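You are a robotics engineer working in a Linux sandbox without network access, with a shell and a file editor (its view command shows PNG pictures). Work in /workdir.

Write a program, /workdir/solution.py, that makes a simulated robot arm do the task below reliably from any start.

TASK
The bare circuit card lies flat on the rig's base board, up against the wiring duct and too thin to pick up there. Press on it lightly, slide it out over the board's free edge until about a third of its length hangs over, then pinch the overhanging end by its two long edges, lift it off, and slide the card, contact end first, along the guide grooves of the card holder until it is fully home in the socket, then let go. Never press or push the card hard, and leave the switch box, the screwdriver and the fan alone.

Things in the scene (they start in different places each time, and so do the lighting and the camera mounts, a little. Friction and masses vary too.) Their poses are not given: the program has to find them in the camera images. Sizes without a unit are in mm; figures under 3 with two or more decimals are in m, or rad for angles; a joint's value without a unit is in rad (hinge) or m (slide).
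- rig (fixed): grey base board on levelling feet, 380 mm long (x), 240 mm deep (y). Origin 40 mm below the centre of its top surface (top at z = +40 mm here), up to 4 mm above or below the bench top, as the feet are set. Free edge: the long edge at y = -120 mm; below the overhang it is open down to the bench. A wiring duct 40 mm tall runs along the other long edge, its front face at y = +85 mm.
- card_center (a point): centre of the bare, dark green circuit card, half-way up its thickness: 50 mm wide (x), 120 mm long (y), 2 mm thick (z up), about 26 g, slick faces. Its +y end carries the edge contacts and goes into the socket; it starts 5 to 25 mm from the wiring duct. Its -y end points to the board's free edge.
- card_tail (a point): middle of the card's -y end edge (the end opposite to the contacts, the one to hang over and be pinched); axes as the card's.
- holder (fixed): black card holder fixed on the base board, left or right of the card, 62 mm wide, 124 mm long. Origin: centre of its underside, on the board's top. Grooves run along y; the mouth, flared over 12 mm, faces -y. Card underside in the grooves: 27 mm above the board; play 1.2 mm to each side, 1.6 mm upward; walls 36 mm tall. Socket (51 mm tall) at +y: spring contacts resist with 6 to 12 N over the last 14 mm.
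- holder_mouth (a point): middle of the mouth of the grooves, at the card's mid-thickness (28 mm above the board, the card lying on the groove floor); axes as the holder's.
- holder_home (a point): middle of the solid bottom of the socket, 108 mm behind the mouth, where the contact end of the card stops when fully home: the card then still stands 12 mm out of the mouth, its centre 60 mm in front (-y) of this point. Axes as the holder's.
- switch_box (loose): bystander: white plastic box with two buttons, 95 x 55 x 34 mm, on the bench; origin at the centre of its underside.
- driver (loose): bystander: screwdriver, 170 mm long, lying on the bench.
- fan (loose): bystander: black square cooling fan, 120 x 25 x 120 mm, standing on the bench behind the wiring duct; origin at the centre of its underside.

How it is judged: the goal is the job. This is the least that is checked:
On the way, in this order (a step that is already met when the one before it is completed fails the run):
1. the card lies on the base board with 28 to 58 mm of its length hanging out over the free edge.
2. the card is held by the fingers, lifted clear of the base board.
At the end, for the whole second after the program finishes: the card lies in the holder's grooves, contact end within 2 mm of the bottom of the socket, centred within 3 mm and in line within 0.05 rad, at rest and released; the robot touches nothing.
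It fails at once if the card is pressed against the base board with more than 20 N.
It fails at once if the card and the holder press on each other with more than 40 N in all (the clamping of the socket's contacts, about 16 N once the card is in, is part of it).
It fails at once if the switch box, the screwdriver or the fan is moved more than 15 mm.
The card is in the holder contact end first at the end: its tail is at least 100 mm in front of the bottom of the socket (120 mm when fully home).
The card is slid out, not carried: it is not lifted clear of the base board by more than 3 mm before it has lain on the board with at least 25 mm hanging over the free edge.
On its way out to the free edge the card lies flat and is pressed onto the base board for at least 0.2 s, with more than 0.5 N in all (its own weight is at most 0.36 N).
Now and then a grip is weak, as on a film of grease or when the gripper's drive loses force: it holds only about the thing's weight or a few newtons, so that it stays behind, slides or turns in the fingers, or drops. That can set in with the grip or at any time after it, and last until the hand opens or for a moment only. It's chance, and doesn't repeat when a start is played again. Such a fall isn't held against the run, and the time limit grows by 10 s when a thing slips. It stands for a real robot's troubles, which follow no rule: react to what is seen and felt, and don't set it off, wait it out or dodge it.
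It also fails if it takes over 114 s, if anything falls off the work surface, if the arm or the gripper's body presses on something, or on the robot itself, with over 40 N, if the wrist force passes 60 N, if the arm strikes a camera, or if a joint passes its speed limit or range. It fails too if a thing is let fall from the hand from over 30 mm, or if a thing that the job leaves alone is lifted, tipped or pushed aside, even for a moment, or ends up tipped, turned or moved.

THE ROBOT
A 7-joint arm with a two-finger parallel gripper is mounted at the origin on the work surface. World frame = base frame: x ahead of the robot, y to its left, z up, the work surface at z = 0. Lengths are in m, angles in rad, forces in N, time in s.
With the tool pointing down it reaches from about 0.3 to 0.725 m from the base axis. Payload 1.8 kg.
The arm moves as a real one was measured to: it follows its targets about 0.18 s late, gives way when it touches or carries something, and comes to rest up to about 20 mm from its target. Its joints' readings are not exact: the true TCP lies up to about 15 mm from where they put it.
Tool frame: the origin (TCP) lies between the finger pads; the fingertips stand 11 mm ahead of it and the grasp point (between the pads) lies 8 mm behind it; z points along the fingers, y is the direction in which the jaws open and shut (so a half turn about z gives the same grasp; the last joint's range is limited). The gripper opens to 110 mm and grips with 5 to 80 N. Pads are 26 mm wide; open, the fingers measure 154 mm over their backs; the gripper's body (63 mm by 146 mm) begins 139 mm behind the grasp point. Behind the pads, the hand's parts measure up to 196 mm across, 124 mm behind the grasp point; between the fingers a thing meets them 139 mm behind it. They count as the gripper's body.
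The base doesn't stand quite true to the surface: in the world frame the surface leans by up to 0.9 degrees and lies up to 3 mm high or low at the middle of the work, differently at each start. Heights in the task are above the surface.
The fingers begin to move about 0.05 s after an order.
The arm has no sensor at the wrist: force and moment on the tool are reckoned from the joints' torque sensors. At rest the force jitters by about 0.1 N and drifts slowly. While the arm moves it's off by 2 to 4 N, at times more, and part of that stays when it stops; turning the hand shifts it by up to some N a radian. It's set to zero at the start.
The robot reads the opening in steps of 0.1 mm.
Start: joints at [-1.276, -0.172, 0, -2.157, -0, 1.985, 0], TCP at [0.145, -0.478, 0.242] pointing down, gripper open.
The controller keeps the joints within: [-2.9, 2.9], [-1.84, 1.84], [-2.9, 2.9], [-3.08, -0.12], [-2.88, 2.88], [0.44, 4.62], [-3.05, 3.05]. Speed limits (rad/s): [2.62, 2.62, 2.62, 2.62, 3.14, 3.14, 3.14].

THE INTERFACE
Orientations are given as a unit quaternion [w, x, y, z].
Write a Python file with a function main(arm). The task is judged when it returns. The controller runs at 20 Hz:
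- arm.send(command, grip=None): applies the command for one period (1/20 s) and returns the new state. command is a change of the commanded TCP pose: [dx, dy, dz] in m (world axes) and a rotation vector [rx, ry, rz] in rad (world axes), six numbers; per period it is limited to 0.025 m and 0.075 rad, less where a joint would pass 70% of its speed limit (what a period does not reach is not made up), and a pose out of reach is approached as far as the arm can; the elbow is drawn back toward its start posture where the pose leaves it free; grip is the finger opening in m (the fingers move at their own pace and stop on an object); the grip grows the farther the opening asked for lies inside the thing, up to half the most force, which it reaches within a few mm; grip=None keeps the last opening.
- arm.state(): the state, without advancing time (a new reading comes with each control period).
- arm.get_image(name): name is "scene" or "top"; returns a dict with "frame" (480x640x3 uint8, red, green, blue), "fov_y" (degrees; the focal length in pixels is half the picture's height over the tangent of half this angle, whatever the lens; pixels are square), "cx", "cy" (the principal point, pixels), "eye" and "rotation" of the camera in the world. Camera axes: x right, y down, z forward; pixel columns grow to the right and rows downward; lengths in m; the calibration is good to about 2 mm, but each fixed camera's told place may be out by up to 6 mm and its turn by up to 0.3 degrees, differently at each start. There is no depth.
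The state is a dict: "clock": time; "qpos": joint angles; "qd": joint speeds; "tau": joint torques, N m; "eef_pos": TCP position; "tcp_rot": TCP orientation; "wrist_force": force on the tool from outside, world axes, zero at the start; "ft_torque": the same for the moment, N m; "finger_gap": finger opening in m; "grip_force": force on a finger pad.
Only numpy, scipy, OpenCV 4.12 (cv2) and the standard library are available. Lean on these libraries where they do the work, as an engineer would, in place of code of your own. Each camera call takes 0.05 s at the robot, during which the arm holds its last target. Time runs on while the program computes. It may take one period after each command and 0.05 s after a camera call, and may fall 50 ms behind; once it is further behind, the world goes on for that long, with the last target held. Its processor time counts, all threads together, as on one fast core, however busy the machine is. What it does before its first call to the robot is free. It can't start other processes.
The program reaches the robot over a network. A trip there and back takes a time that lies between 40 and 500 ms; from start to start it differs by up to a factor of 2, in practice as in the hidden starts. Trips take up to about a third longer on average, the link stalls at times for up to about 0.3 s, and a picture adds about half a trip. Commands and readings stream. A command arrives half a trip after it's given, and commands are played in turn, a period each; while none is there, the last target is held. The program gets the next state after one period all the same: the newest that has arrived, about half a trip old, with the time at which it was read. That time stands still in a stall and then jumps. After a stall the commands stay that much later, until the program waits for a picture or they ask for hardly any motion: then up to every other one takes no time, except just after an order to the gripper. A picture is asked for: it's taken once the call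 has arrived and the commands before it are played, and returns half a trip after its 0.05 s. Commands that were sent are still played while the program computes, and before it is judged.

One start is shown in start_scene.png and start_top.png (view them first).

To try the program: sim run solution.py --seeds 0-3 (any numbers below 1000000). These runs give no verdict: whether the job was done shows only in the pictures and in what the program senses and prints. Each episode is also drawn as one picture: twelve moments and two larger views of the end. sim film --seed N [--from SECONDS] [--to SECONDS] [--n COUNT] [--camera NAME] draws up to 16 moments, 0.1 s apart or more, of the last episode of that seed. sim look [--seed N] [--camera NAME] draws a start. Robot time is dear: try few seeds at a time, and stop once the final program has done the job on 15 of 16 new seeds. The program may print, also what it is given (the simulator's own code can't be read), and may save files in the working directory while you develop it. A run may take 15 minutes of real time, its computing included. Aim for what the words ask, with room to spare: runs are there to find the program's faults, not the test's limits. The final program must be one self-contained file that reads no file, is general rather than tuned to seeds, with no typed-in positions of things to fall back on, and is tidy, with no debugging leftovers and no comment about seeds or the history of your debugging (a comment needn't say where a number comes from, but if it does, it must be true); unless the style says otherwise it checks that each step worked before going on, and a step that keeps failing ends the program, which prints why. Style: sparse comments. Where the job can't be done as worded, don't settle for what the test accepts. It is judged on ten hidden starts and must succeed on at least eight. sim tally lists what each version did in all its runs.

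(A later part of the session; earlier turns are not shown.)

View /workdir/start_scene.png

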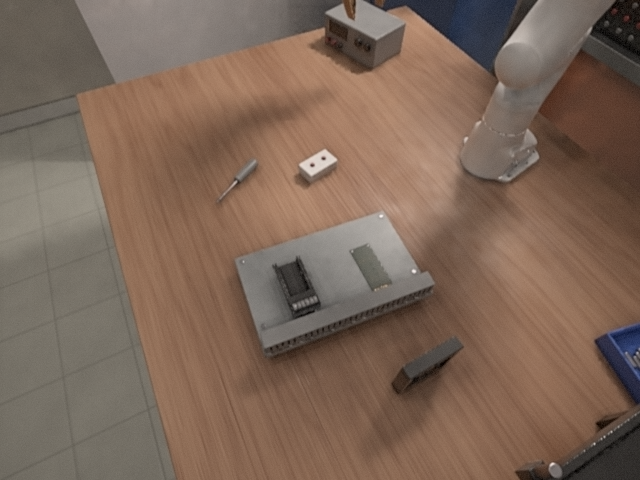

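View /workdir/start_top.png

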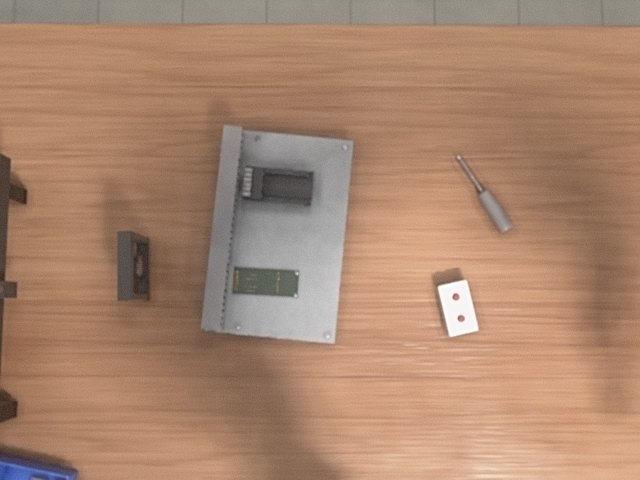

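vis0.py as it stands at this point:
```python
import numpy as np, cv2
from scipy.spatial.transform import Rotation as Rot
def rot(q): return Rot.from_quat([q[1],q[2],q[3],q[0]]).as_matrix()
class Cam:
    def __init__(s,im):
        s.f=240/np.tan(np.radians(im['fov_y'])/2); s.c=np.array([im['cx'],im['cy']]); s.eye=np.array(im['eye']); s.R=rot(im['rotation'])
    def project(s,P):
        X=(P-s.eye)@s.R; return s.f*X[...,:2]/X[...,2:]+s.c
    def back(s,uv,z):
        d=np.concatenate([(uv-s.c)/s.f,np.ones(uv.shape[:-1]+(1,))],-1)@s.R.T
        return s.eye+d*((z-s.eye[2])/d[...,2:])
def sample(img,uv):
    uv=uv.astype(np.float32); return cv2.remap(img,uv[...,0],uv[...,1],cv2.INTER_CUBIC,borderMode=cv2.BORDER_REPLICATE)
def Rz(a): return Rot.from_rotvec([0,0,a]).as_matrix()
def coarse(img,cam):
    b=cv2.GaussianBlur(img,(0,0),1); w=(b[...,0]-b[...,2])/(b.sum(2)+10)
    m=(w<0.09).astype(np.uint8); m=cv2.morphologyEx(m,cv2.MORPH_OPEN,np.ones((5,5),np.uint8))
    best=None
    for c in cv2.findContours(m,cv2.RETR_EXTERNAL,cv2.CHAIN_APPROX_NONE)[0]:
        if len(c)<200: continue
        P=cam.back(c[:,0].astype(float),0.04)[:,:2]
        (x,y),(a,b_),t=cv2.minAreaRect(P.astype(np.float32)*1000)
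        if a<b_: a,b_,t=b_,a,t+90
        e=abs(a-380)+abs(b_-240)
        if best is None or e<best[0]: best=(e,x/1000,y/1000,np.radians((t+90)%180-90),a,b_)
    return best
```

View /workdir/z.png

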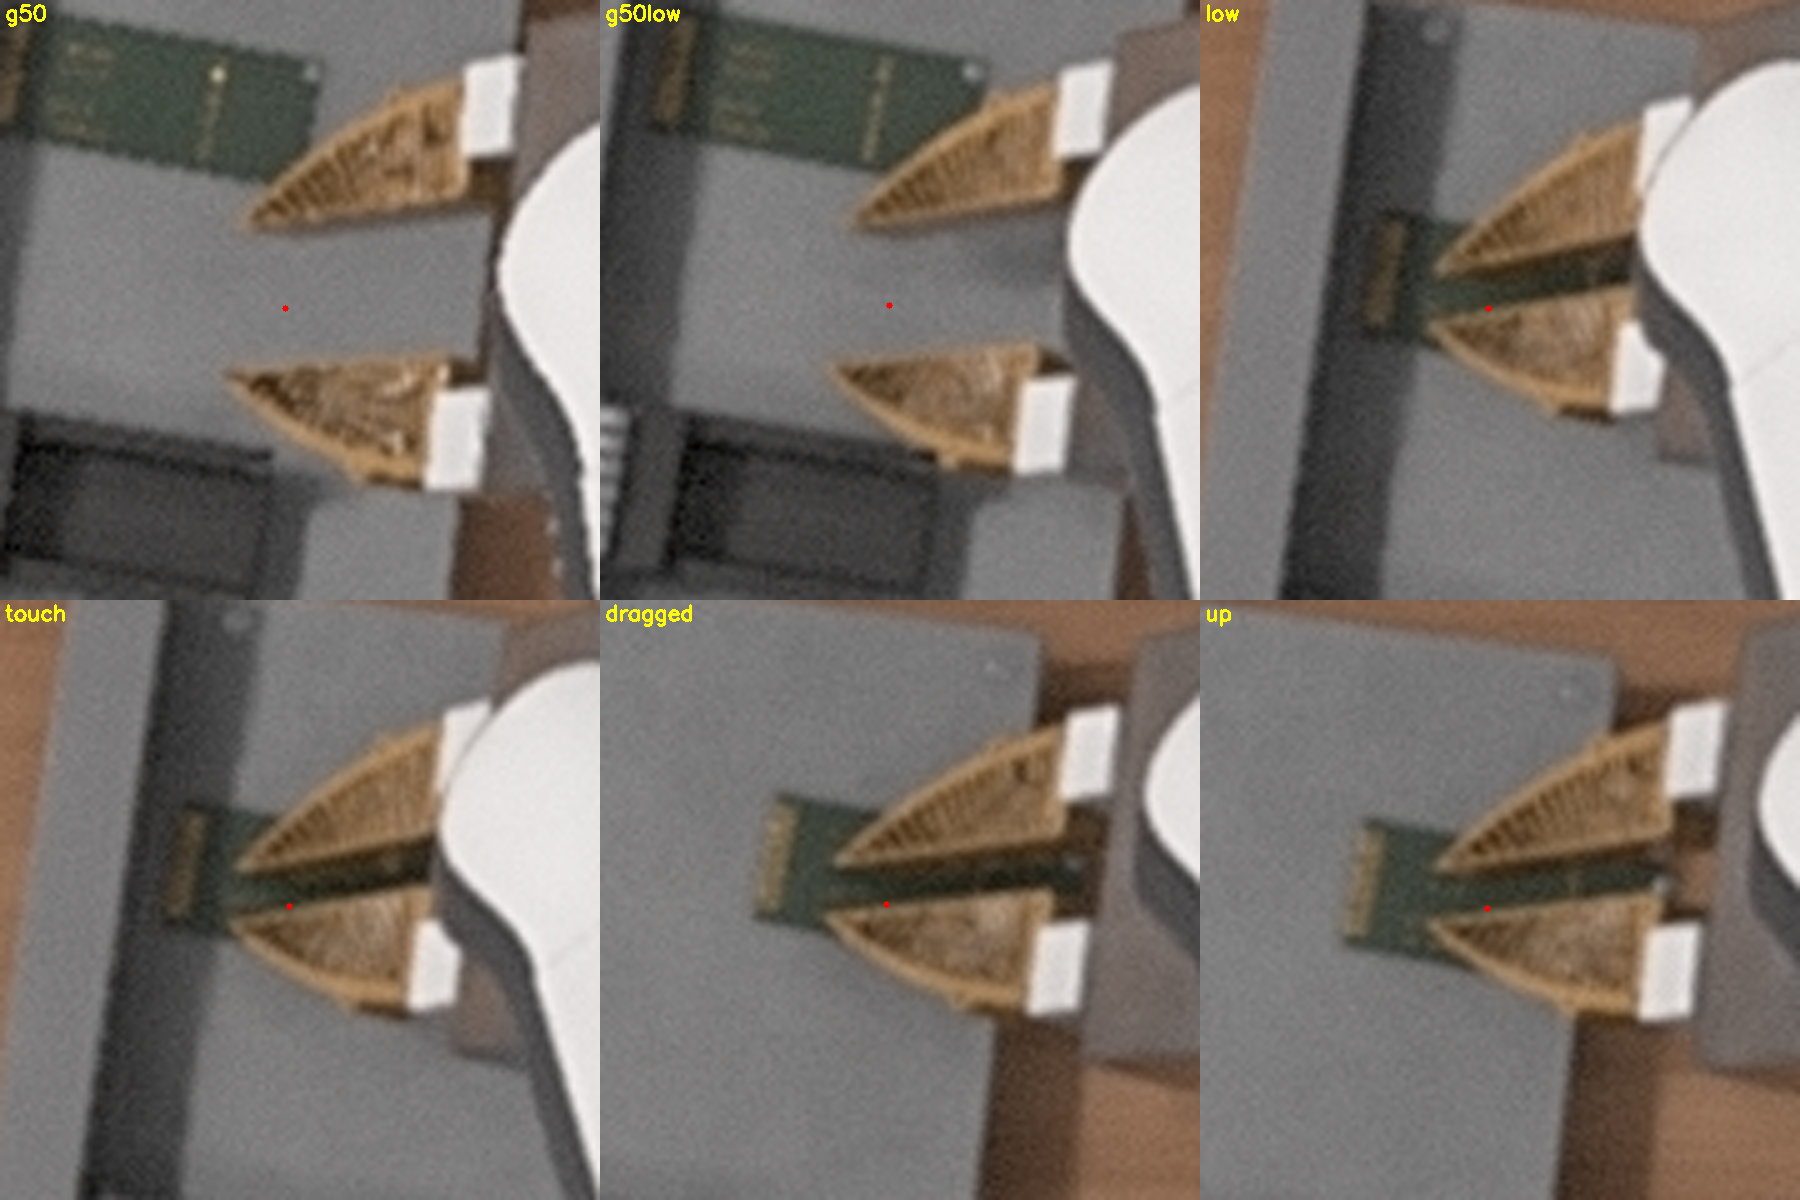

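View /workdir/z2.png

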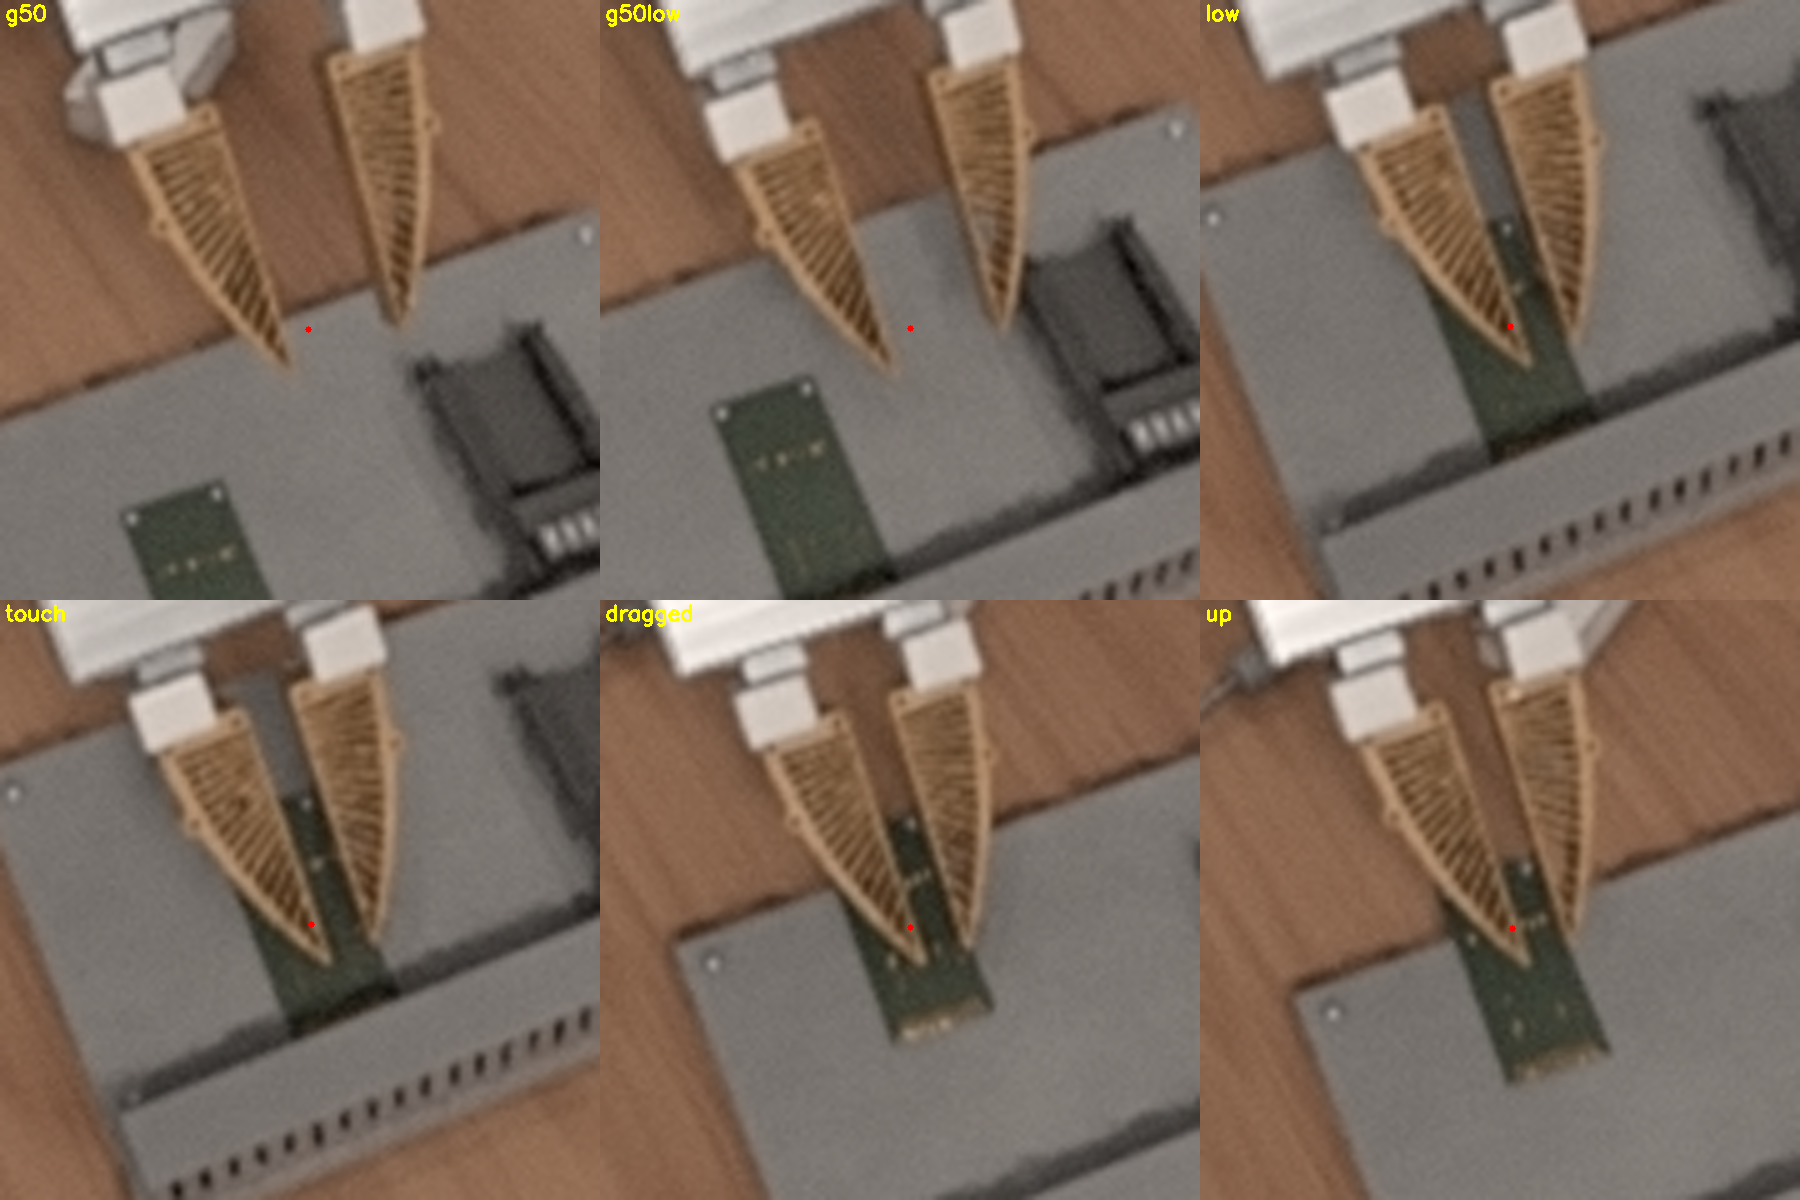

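```bash
cd /workdir; cp d/ex1.pkl d/ex2.pkl; cat > v6.py <<'E'
import pickle,glob
from vis0 import *
d=pickle.load(open(sorted(glob.glob('d/start*'))[3],'rb'))
o=[]
for n,sl in(('top',np.s_[110:360,200:400]),('scene',np.s_[170:420,200:430])):
    a=d[n][0]['frame'].astype(np.float32)[sl]
    o.append(np.vstack([128+6*(a[...,1]-(a[...,0]+a[...,2])/2),80+2*(a[...,0]-a[...,2])]))
cv2.imwrite('z.png',cv2.resize(np.clip(np.hstack(o),0,255).astype(np.uint8),None,fx=3,fy=3,interpolation=cv2.INTER_NEAREST))
E
python3 v6.py
```

View /workdir/z.png

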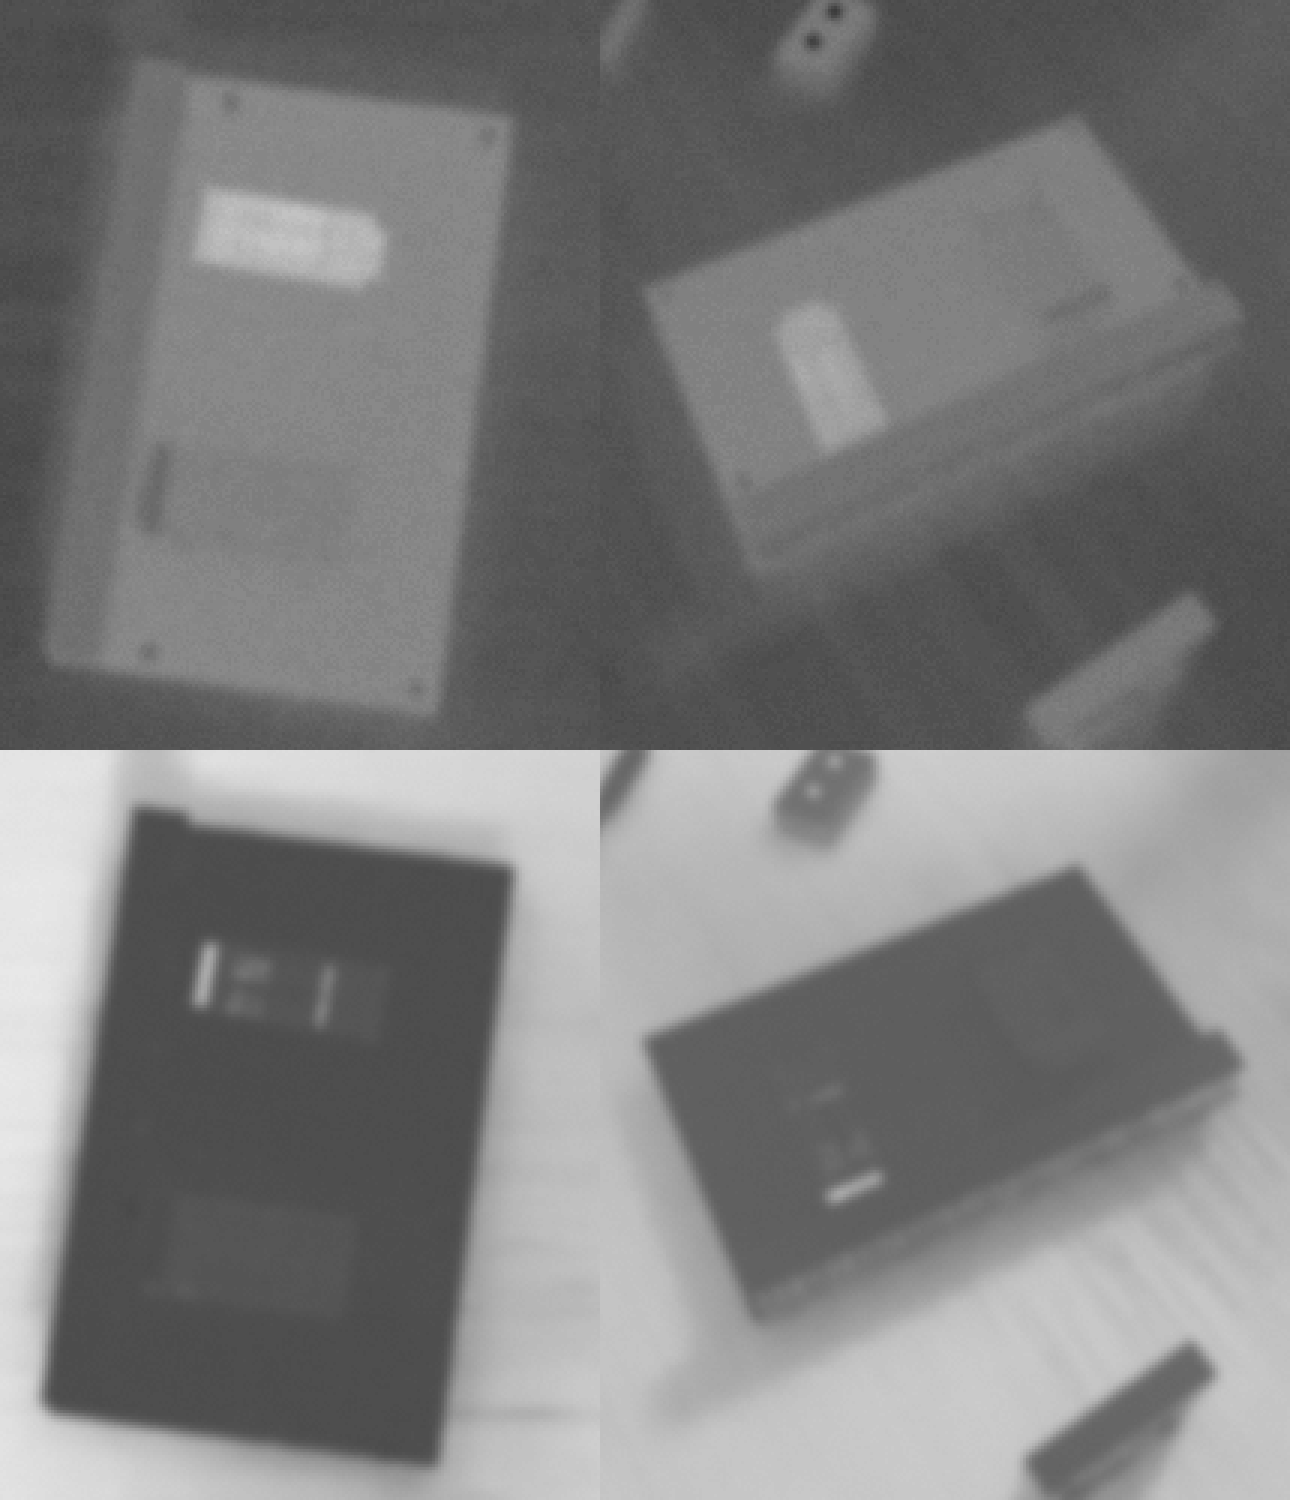

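```bash
cd /workdir; cat > p1_vision.py <<'E'
"""Slide a circuit card over the board's edge, pinch it and plug it into its holder.

Geometry is kept in the board frame: the rig's axes, with z = 0 on the board's top.
"""
import cv2
import numpy as np
from scipy.ndimage import gaussian_filter1d
from scipy.optimize import least_squares
from scipy.spatial.transform import Rotation

MM = 1e-3
X, Y, Z = np.eye(3)
BOARD_TOP = 40 * MM
FREE_EDGE = -120 * MM
CARD_LENGTH = 120 * MM


class Failure(Exception):
    pass


def turn(rotvec):
    return cv2.Rodrigues(np.asarray(rotvec, float))[0]


def rotvec_of(matrix):
    return Rotation.from_matrix(matrix).as_rotvec()


def from_quat(q):
    return Rotation.from_quat(np.roll(q, -1)).as_matrix()


class Pose:
    def __init__(self, p, R):
        self.p, self.R = np.array(p, float), R

    def __call__(self, points):
        return np.asarray(points) @ self.R.T + self.p

    def __mul__(self, other):
        return Pose(self(other.p), self.R @ other.R)

    def inv(self):
        return Pose(-self.p @ self.R, self.R.T)

    def moved(self, d):
        return Pose(self.p + d[:3], turn(d[3:]) @ self.R)

    def shifted(self, d):
        return Pose(self.p + d, self.R)

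    @property
    def yaw(self):
        return np.arctan2(-self.R[0, 1], self.R[1, 1])


# ---------------------------------------------------------------- vision

class View:
    """A picture, its colour channels and the pose of the camera that took it."""

    def __init__(self, shots, pose=None):
        shot = shots[0]
        r, g, b = cv2.split(np.mean([s["frame"] for s in shots], axis=0, dtype=np.float32))
        self.light, self.green, self.warm = (r + g + b) / 3, g - (r + b) / 2, r - b
        self.focal = r.shape[0] / 2 / np.tan(np.radians(shot["fov_y"]) / 2)
        self.centre = np.array([shot["cx"], shot["cy"]])
        self.pose = pose or Pose(shot["eye"], from_quat(shot["rotation"]))

    def project(self, points):
        c = (points - self.pose.p) @ self.pose.R
        return self.focal * c[..., :2] / c[..., 2:] + self.centre

    def plan(self, channel, xs, ys, z):
        """The channel resampled on a level plane; rows run along y."""
        gx, gy = np.meshgrid(xs, ys)
        return sample(channel, self.project(np.dstack([gx, gy, np.full_like(gx, z)])))


def sample(channel, uv):
    uv = uv.astype(np.float32)
    return cv2.remap(channel, uv[..., 0], uv[..., 1], cv2.INTER_CUBIC,
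                     borderMode=cv2.BORDER_REPLICATE)


class Edge:
    """A straight model edge from a to b (mm); the channel falls in direction `down`."""

    def __init__(self, view, channel, a, b, down, least, noise=0.3):
        self.view, self.channel, self.down = view, channel, np.asarray(down, float)
        self.least, self.noise = least, noise
        a, b = np.array(a) * MM, np.array(b) * MM
        n = max(2, int(np.linalg.norm(b - a) / (8 * MM)))
        self.points = a + np.outer((np.arange(n) + 0.5) / n, b - a)
        self.along = (b - a) / n

    def trace(self, pose, reach):
        """Find the steepest fall of the channel within `reach` pixels of the model."""
        uv = self.view.project(pose(self.points))
        along = self.view.project(pose(self.points + self.along)) - uv
        normal = along[:, ::-1] * [1, -1] / np.linalg.norm(along, axis=1, keepdims=True)
        side = self.view.project(pose(self.points + self.down * MM)) - uv
        normal *= np.sign((normal * side).sum(1, keepdims=True))
        s = np.arange(-reach - 2, reach + 2.01, 0.25)
        line = uv[:, None] + s[:, None] * normal[:, None]
        profile = np.mean([sample(self.channel, line + k * along[:, None])
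                           for k in (-0.375, -0.125, 0.125, 0.375)], axis=0)
        fall = -4 * gaussian_filter1d(profile, 2.5, axis=1, order=1)
        i = fall[:, 8:-8].argmax(1) + 8
        before, peak, after = (fall[np.arange(len(i)), i + k] for k in (-1, 0, 1))
        self.found = (peak > self.least) & (peak >= before) & (peak >= after)
        shift = s[i] + 0.125 * (before - after) / np.minimum(before + after - 2 * peak, -1e-6)
        self.normal, self.seen = normal, uv + normal * shift[:, None]

    def misfit(self, pose):
        error = (self.view.project(pose(self.points)) - self.seen) * self.normal
        return np.where(self.found, error.sum(1), 0)


def fit_edges(edges, guess, spread, reaches):
    """Pose near `guess` that lays the edges on the pictures, and the share of them that agree."""
    spread = np.array(spread, float)
    free = np.eye(6)[spread > 0] * spread

    def residuals(x):
        pose = guess.moved(x @ free)
        r = np.concatenate([e.misfit(pose) / e.noise for e in edges])
        return np.concatenate([r / (1 + r * r / 4) ** 0.25, x])

    x = np.zeros(len(free))
    for reach in reaches:
        for e in edges:
            e.trace(guess.moved(x @ free), reach)
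        x = least_squares(residuals, x, method="lm", ftol=1e-4).x
    pose = guess.moved(x @ free)
    return pose, np.concatenate([e.found & (abs(e.misfit(pose)) < 0.8) for e in edges]).mean()


def rectangles(mask, xs, ys):
    """Centre, length, width and heading of the long side of each blob in a plan view."""
    mask = cv2.morphologyEx(mask.astype(np.uint8), cv2.MORPH_OPEN, np.ones((3, 3), np.uint8))
    for c in cv2.findContours(mask, cv2.RETR_EXTERNAL, cv2.CHAIN_APPROX_SIMPLE)[0]:
        outline = np.column_stack([xs[c[:, 0, 0]], ys[c[:, 0, 1]]]) / MM
        centre, (a, b), angle = cv2.minAreaRect(outline.astype(np.float32))
        yield np.array(centre) * MM, max(a, b) * MM, min(a, b) * MM, np.radians(angle + 90 * (a < b))


def fold(angle):
    return (angle + np.pi / 2) % np.pi - np.pi / 2


def board_edges(view):
    cool = -view.warm
    edges = [Edge(view, cool, (-180, -120, 0), (180, -120, 0), -Y, 2)]
    return edges, cool


def find_board(top):
    """The board frame in the world, as the top camera sees it."""
    xs, ys = np.arange(0.15, 0.9, 3 * MM), np.arange(-0.5, 0.6, 3 * MM)
    warmth = top.plan(top.warm / (top.light + 5), xs, ys, BOARD_TOP)
    misfit, centre, yaw = min(
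        ((abs(a - 0.385) + abs(b - 0.245), c, fold(t))
         for level in (0.15, 0.22, 0.3) for c, a, b, t in rectangles(warmth < level, xs, ys)),
        key=lambda r: r[0], default=(1, 0, 0))
    if misfit > 0.04:
        raise Failure("the base board is not in view")
    guess = Pose([*centre, BOARD_TOP], turn(yaw * Z))
    cool = -top.warm
    edges = [Edge(top, cool, (-180, -120, 0), (180, -120, 0), -Y, 2),
             Edge(top, cool, (-190, -110, 0), (-190, 70, 0), -X, 2),
             Edge(top, cool, (190, -110, 0), (190, 70, 0), X, 2)]
    board, share = fit_edges(edges, guess, [0.02, 0.02, 0.006, 0.001, 0.001, 0.05], (8, 2))
    if share < 0.6:
        raise Failure("the base board's edges are unclear")
    return board


def card_edges(view, start=-45):
    """Edges of the card from `start` mm (from its centre) to its contact end."""
    return [Edge(view, view.green, (s * 25, start, 0.5), (s * 25, 55, 0.5), s * X, 0.8, 0.2)
            for s in (-1, 1)] + [Edge(view, view.green, (-20, 60, 0.5), (20, 60, 0.5), Y, 0.8)]


def green_blob(view, z):
    """Plan-view points of the largest green patch on or near the board."""
    xs, ys = np.arange(-0.24, 0.24, 2 * MM), np.arange(-0.26, 0.09, 2 * MM)
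    hue = view.plan(cv2.GaussianBlur(view.green, (0, 0), 1)
                    / (cv2.GaussianBlur(view.light, (0, 0), 1) + 10), xs, ys, z)
    grey = np.median(hue[np.ix_(abs(ys) < 0.08, abs(xs) < 0.18)])
    mask = hue - grey > max(0.04, 0.4 * (np.quantile(hue, 0.997) - grey))
    count, labels, stats, _ = cv2.connectedComponentsWithStats(mask.astype(np.uint8))
    if count < 2 or stats[1:, 4].max() < 150:
        return None, xs, ys
    return labels == 1 + stats[1:, 4].argmax(), xs, ys


def find_card(top):
    """The card lying in full view on the board."""
    mask, xs, ys = green_blob(top, 2 * MM)
    if mask is None:
        raise Failure("the card is not in view")
    centre, _, _, angle = max(rectangles(mask, xs, ys), key=lambda r: r[1])
    guess = Pose([*centre, MM], turn(fold(angle - np.pi / 2) * Z))
    tail = Edge(top, -top.light, (-12, -60, 0.5), (12, -60, 0.5), -Y, 2)
    card, share = fit_edges(card_edges(top) + [tail], guess, [0.01, 0.01, 0, 0, 0, 0.1], (5, 2))
    if share < 0.6:
        raise Failure("the card's outline is unclear")
    return card


def register(scene, card):
    """Correct the scene camera's pose so that it sees board and card where the top camera does."""
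    cool = -scene.warm
    edges = [Edge(scene, cool, (-180, -120, 0), (180, -120, 0), -Y, 2),
             Edge(scene, cool, (-190, -110, 0), (-190, 40, 0), -X, 2)]
    edges += [Edge(scene, scene.green, card((s * 0.025, -0.045, 0.0005)) / MM,
                   card((s * 0.025, 0.03, 0.0005)) / MM, s * X, 0.8, 0.2) for s in (-1, 1)]
    error, share = fit_edges(edges, Pose(np.zeros(3), np.eye(3)),
                             [0.008, 0.008, 0.008, 0.008, 0.008, 0.008], (9, 2))
    if share < 0.6:
        raise Failure("the two cameras disagree about the board")
    scene.pose = error.inv() * scene.pose
    return error, edges
E
cat > t1.py <<'E'
import pickle,glob,time
from p1_vision import *
np.set_printoptions(precision=2,suppress=True,linewidth=200)
def setup(d):
    top,sc=View(d['top']),View(d['scene'])
    b=find_board(top); top.pose=b.inv()*top.pose; sc.pose=b.inv()*sc.pose
    c=find_card(top); r=register(sc,c)
    return top,sc,b,c,r
if __name__=='__main__':
  for f in sorted(glob.glob('d/start*')):
    d=pickle.load(open(f,'rb'))
    for k in range(2):
        t=time.time(); top,sc,b,c,(err,ed)=setup({n:d[n][k:k+1] for n in('top','scene')})
        print(b.p*1e3,b.yaw*1e3//1,c.p*1e3,c.yaw*1e3//1,err.p*1e3,rotvec_of(err.R)*1e3,'%.2f'%(time.time()-t))
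        I=Pose([0,0,0],np.eye(3))
        print('   ',[np.array([e.misfit(I).mean(),e.misfit(I).std()]) for e in ed],end=' ')
        o=[]
        for ch,a,bb,dn in((sc.light,(-12,-60,.5),(12,-60,.5),Y),(top.light,(25,-45,.5),(25,40,.5),-X),(top.light,(-25,-45,.5),(-25,40,.5),X),(top.green,(25,-45,.5),(25,40,.5),X),(top.green,(-25,-45,.5),(-25,40,.5),-X),(top.green,(-20,60,.5),(20,60,.5),Y)):
            e=Edge(sc if ch is sc.light else top,ch,a,bb,dn,1); e.trace(c,2); o.append(e.misfit(c).mean())
        print(np.array(o))
E
python3 t1.py
```

```text
[558.03 117.06  48.11] 23.0 [88.11  2.22  1.  ] -34.0 [  0.14   1.36 -13.72] [ 6.81 -1.37 -5.82] 0.08
    [array([0.  , 0.15]), array([-0.03,  0.19]), array([0.52, 0.51]), array([0.55, 0.62])] [-0.58 -0.18 -0.11  0.67  0.37  0.4 ]
[557.97 117.05  48.08] 22.0 [88.09  2.33  1.  ] -36.0 [ -0.61   0.66 -14.91] [ 6.84 -0.13 -6.86] 0.07
    [array([0.  , 0.16]), array([-0.04,  0.28]), array([0.51, 0.48]), array([0.25, 0.31])] [-0.57 -0.13 -0.15  0.66  0.71  0.37]
[570.58 126.98  50.6 ] -115.0 [77.3  12.26  1.  ] -40.0 [ -9.57  -0.68 -17.46] [ 4.34 -4.14  5.46] 0.05
    [array([-0.  ,  0.24]), array([-0.01,  0.1 ]), array([0.47, 0.6 ]), array([0.17, 0.38])] [-0.32 -0.14 -0.08  0.52  0.54  0.  ]
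[570.5  127.04  50.66] -115.0 [77.53 12.64  1.  ] -37.0 [ -9.    -1.17 -17.8 ] [6.59 0.91 0.84] 0.05
    [array([0.  , 0.32]), array([-0.  ,  0.15]), array([0.21, 0.6 ]), array([0.37, 0.6 ])] [-0.23 -0.28  0.05  0.32  0.29  0.  ]
[586.8  171.75  42.71] -65.0 [-93.8    8.66   1.  ] -62.0 [ 2.02 -1.38 -2.06] [4.66 2.76 7.76] 0.05
    [array([0.  , 0.25]), array([-0.05,  0.17]), array([0.26, 0.33]), array([0.2 , 0.49])] [-0.67 -0.2  -0.19  0.55  0.3   0.55]
Traceback (most recent call last):
  File "/workdir/t1.py", line 13, in <module>
    t=time.time(); top,sc,b,c,(err,ed)=setup({n:d[n][k:k+1] for n in('top','scene')})
                                       ~~~~~^^^^^^^^^^^^^^^^^^^^^^^^^^^^^^^^^^^^^^^^^
  File "/workdir/t1.py", line 7, in setup
    c=find_card(top); r=register(sc,c)
  File "/workdir/p1_vision.py", line 209, in find_card
    raise Failure("the card's outline is unclear")
p1_vision.Failure: the card's outline is unclear
```

```bash
cd /workdir; python3 - <<'E'
s=open('p1_vision.py').read()
s=s.replace('''        r, g, b = cv2.split(np.mean([s["frame"] for s in shots], axis=0, dtype=np.float32))
''','''        r, g, b = cv2.split(sum(cv2.LUT(s["frame"], LINEAR) for s in shots) / len(shots))
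''').replace('''CARD_LENGTH = 120 * MM
''','''CARD_LENGTH = 120 * MM
import os; G=float(os.environ.get('G',2.2))
LINEAR = (110/G * (np.arange(256, dtype=np.float32) / 110) ** G)
''').replace('for level in (0.15, 0.22, 0.3)','for level in (0.15*G, 0.22*G, 0.3*G)').replace('max(0.04,','max(0.04*G,').replace('+ 10), xs','+ 10/G**2), xs').replace('+ 5), xs','+ 1), xs').replace('Y, 0.8','Y, 0.3').replace('X, 0.8','X, 0.3').replace('Y, 2)','Y, 1)').replace('X, 2)','X, 1)')
open('p1_vision.py','w').write(s)
E
for g in 1 2.2; do echo G $g; G=$g python3 t1.py; done
```

```text
G 1
[558.03 117.06  48.11] 23.0 [88.1   2.23  1.  ] -34.0 [  0.14   1.34 -13.8 ] [ 6.52 -1.23 -6.06] 0.08
    [array([0.  , 0.15]), array([-0.03,  0.18]), array([0.52, 0.51]), array([0.55, 0.62])] [-0.58 -0.17 -0.11  0.66  0.38  0.4 ]
[557.97 117.05  48.07] 22.0 [88.09  2.33  1.  ] -36.0 [ -0.62   0.65 -14.93] [ 6.8  -0.07 -6.93] 0.07
    [array([0.  , 0.16]), array([-0.04,  0.28]), array([0.51, 0.48]), array([0.25, 0.31])] [-0.58 -0.13 -0.15  0.66  0.7   0.37]
[570.58 126.97  50.51] -115.0 [77.33 12.28  1.  ] -37.0 [ -9.66  -0.87 -17.63] [ 4.72 -3.8   5.34] 0.07
    [array([-0.01,  0.23]), array([-0.01,  0.1 ]), array([0.46, 0.61]), array([0.17, 0.37])] [-0.34 -0.15 -0.07  0.53  0.52  0.  ]
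[570.49 127.05  50.65] -115.0 [77.25 10.74  1.  ] -48.0 [ -8.3   -0.04 -16.1 ] [ 6.49 -0.55  2.08] 0.07
    [array([0.01, 0.31]), array([-0.01,  0.15]), array([0.25, 0.51]), array([0.36, 0.56])] [-0.86 -0.15 -0.07  0.2   0.35  0.  ]
[586.8  171.75  42.7 ] -65.0 [-93.79   8.66   1.  ] -62.0 [ 1.98 -1.43 -2.1 ] [4.67 2.77 7.74] 0.07
    [array([0.  , 0.25]), array([-0.05,  0.17]), array([0.26, 0.33]), array([0.2 , 0.49])] [-0.67 -0.2  -0.18  0.57  0.28  0.56]
G 2.2
Traceback (most recent call last):
  File "/workdir/t1.py", line 13, in <module>
    t=time.time(); top,sc,b,c,(err,ed)=setup({n:d[n][k:k+1] for n in('top','scene')})
                                       ~~~~~^^^^^^^^^^^^^^^^^^^^^^^^^^^^^^^^^^^^^^^^^
  File "/workdir/t1.py", line 7, in setup
    c=find_card(top); r=register(sc,c)
  File "/workdir/p1_vision.py", line 211, in find_card
    raise Failure("the card's outline is unclear")
p1_vision.Failure: the card's outline is unclear
Traceback (most recent call last):
  File "/workdir/t1.py", line 13, in <module>
    t=time.time(); top,sc,b,c,(err,ed)=setup({n:d[n][k:k+1] for n in('top','scene')})
                                       ~~~~~^^^^^^^^^^^^^^^^^^^^^^^^^^^^^^^^^^^^^^^^^
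  File "/workdir/t1.py", line 7, in setup
    c=find_card(top); r=register(sc,c)
  File "/workdir/p1_vision.py", line 211, in find_card
    raise Failure("the card's outline is unclear")
p1_vision.Failure: the card's outline is unclear
```

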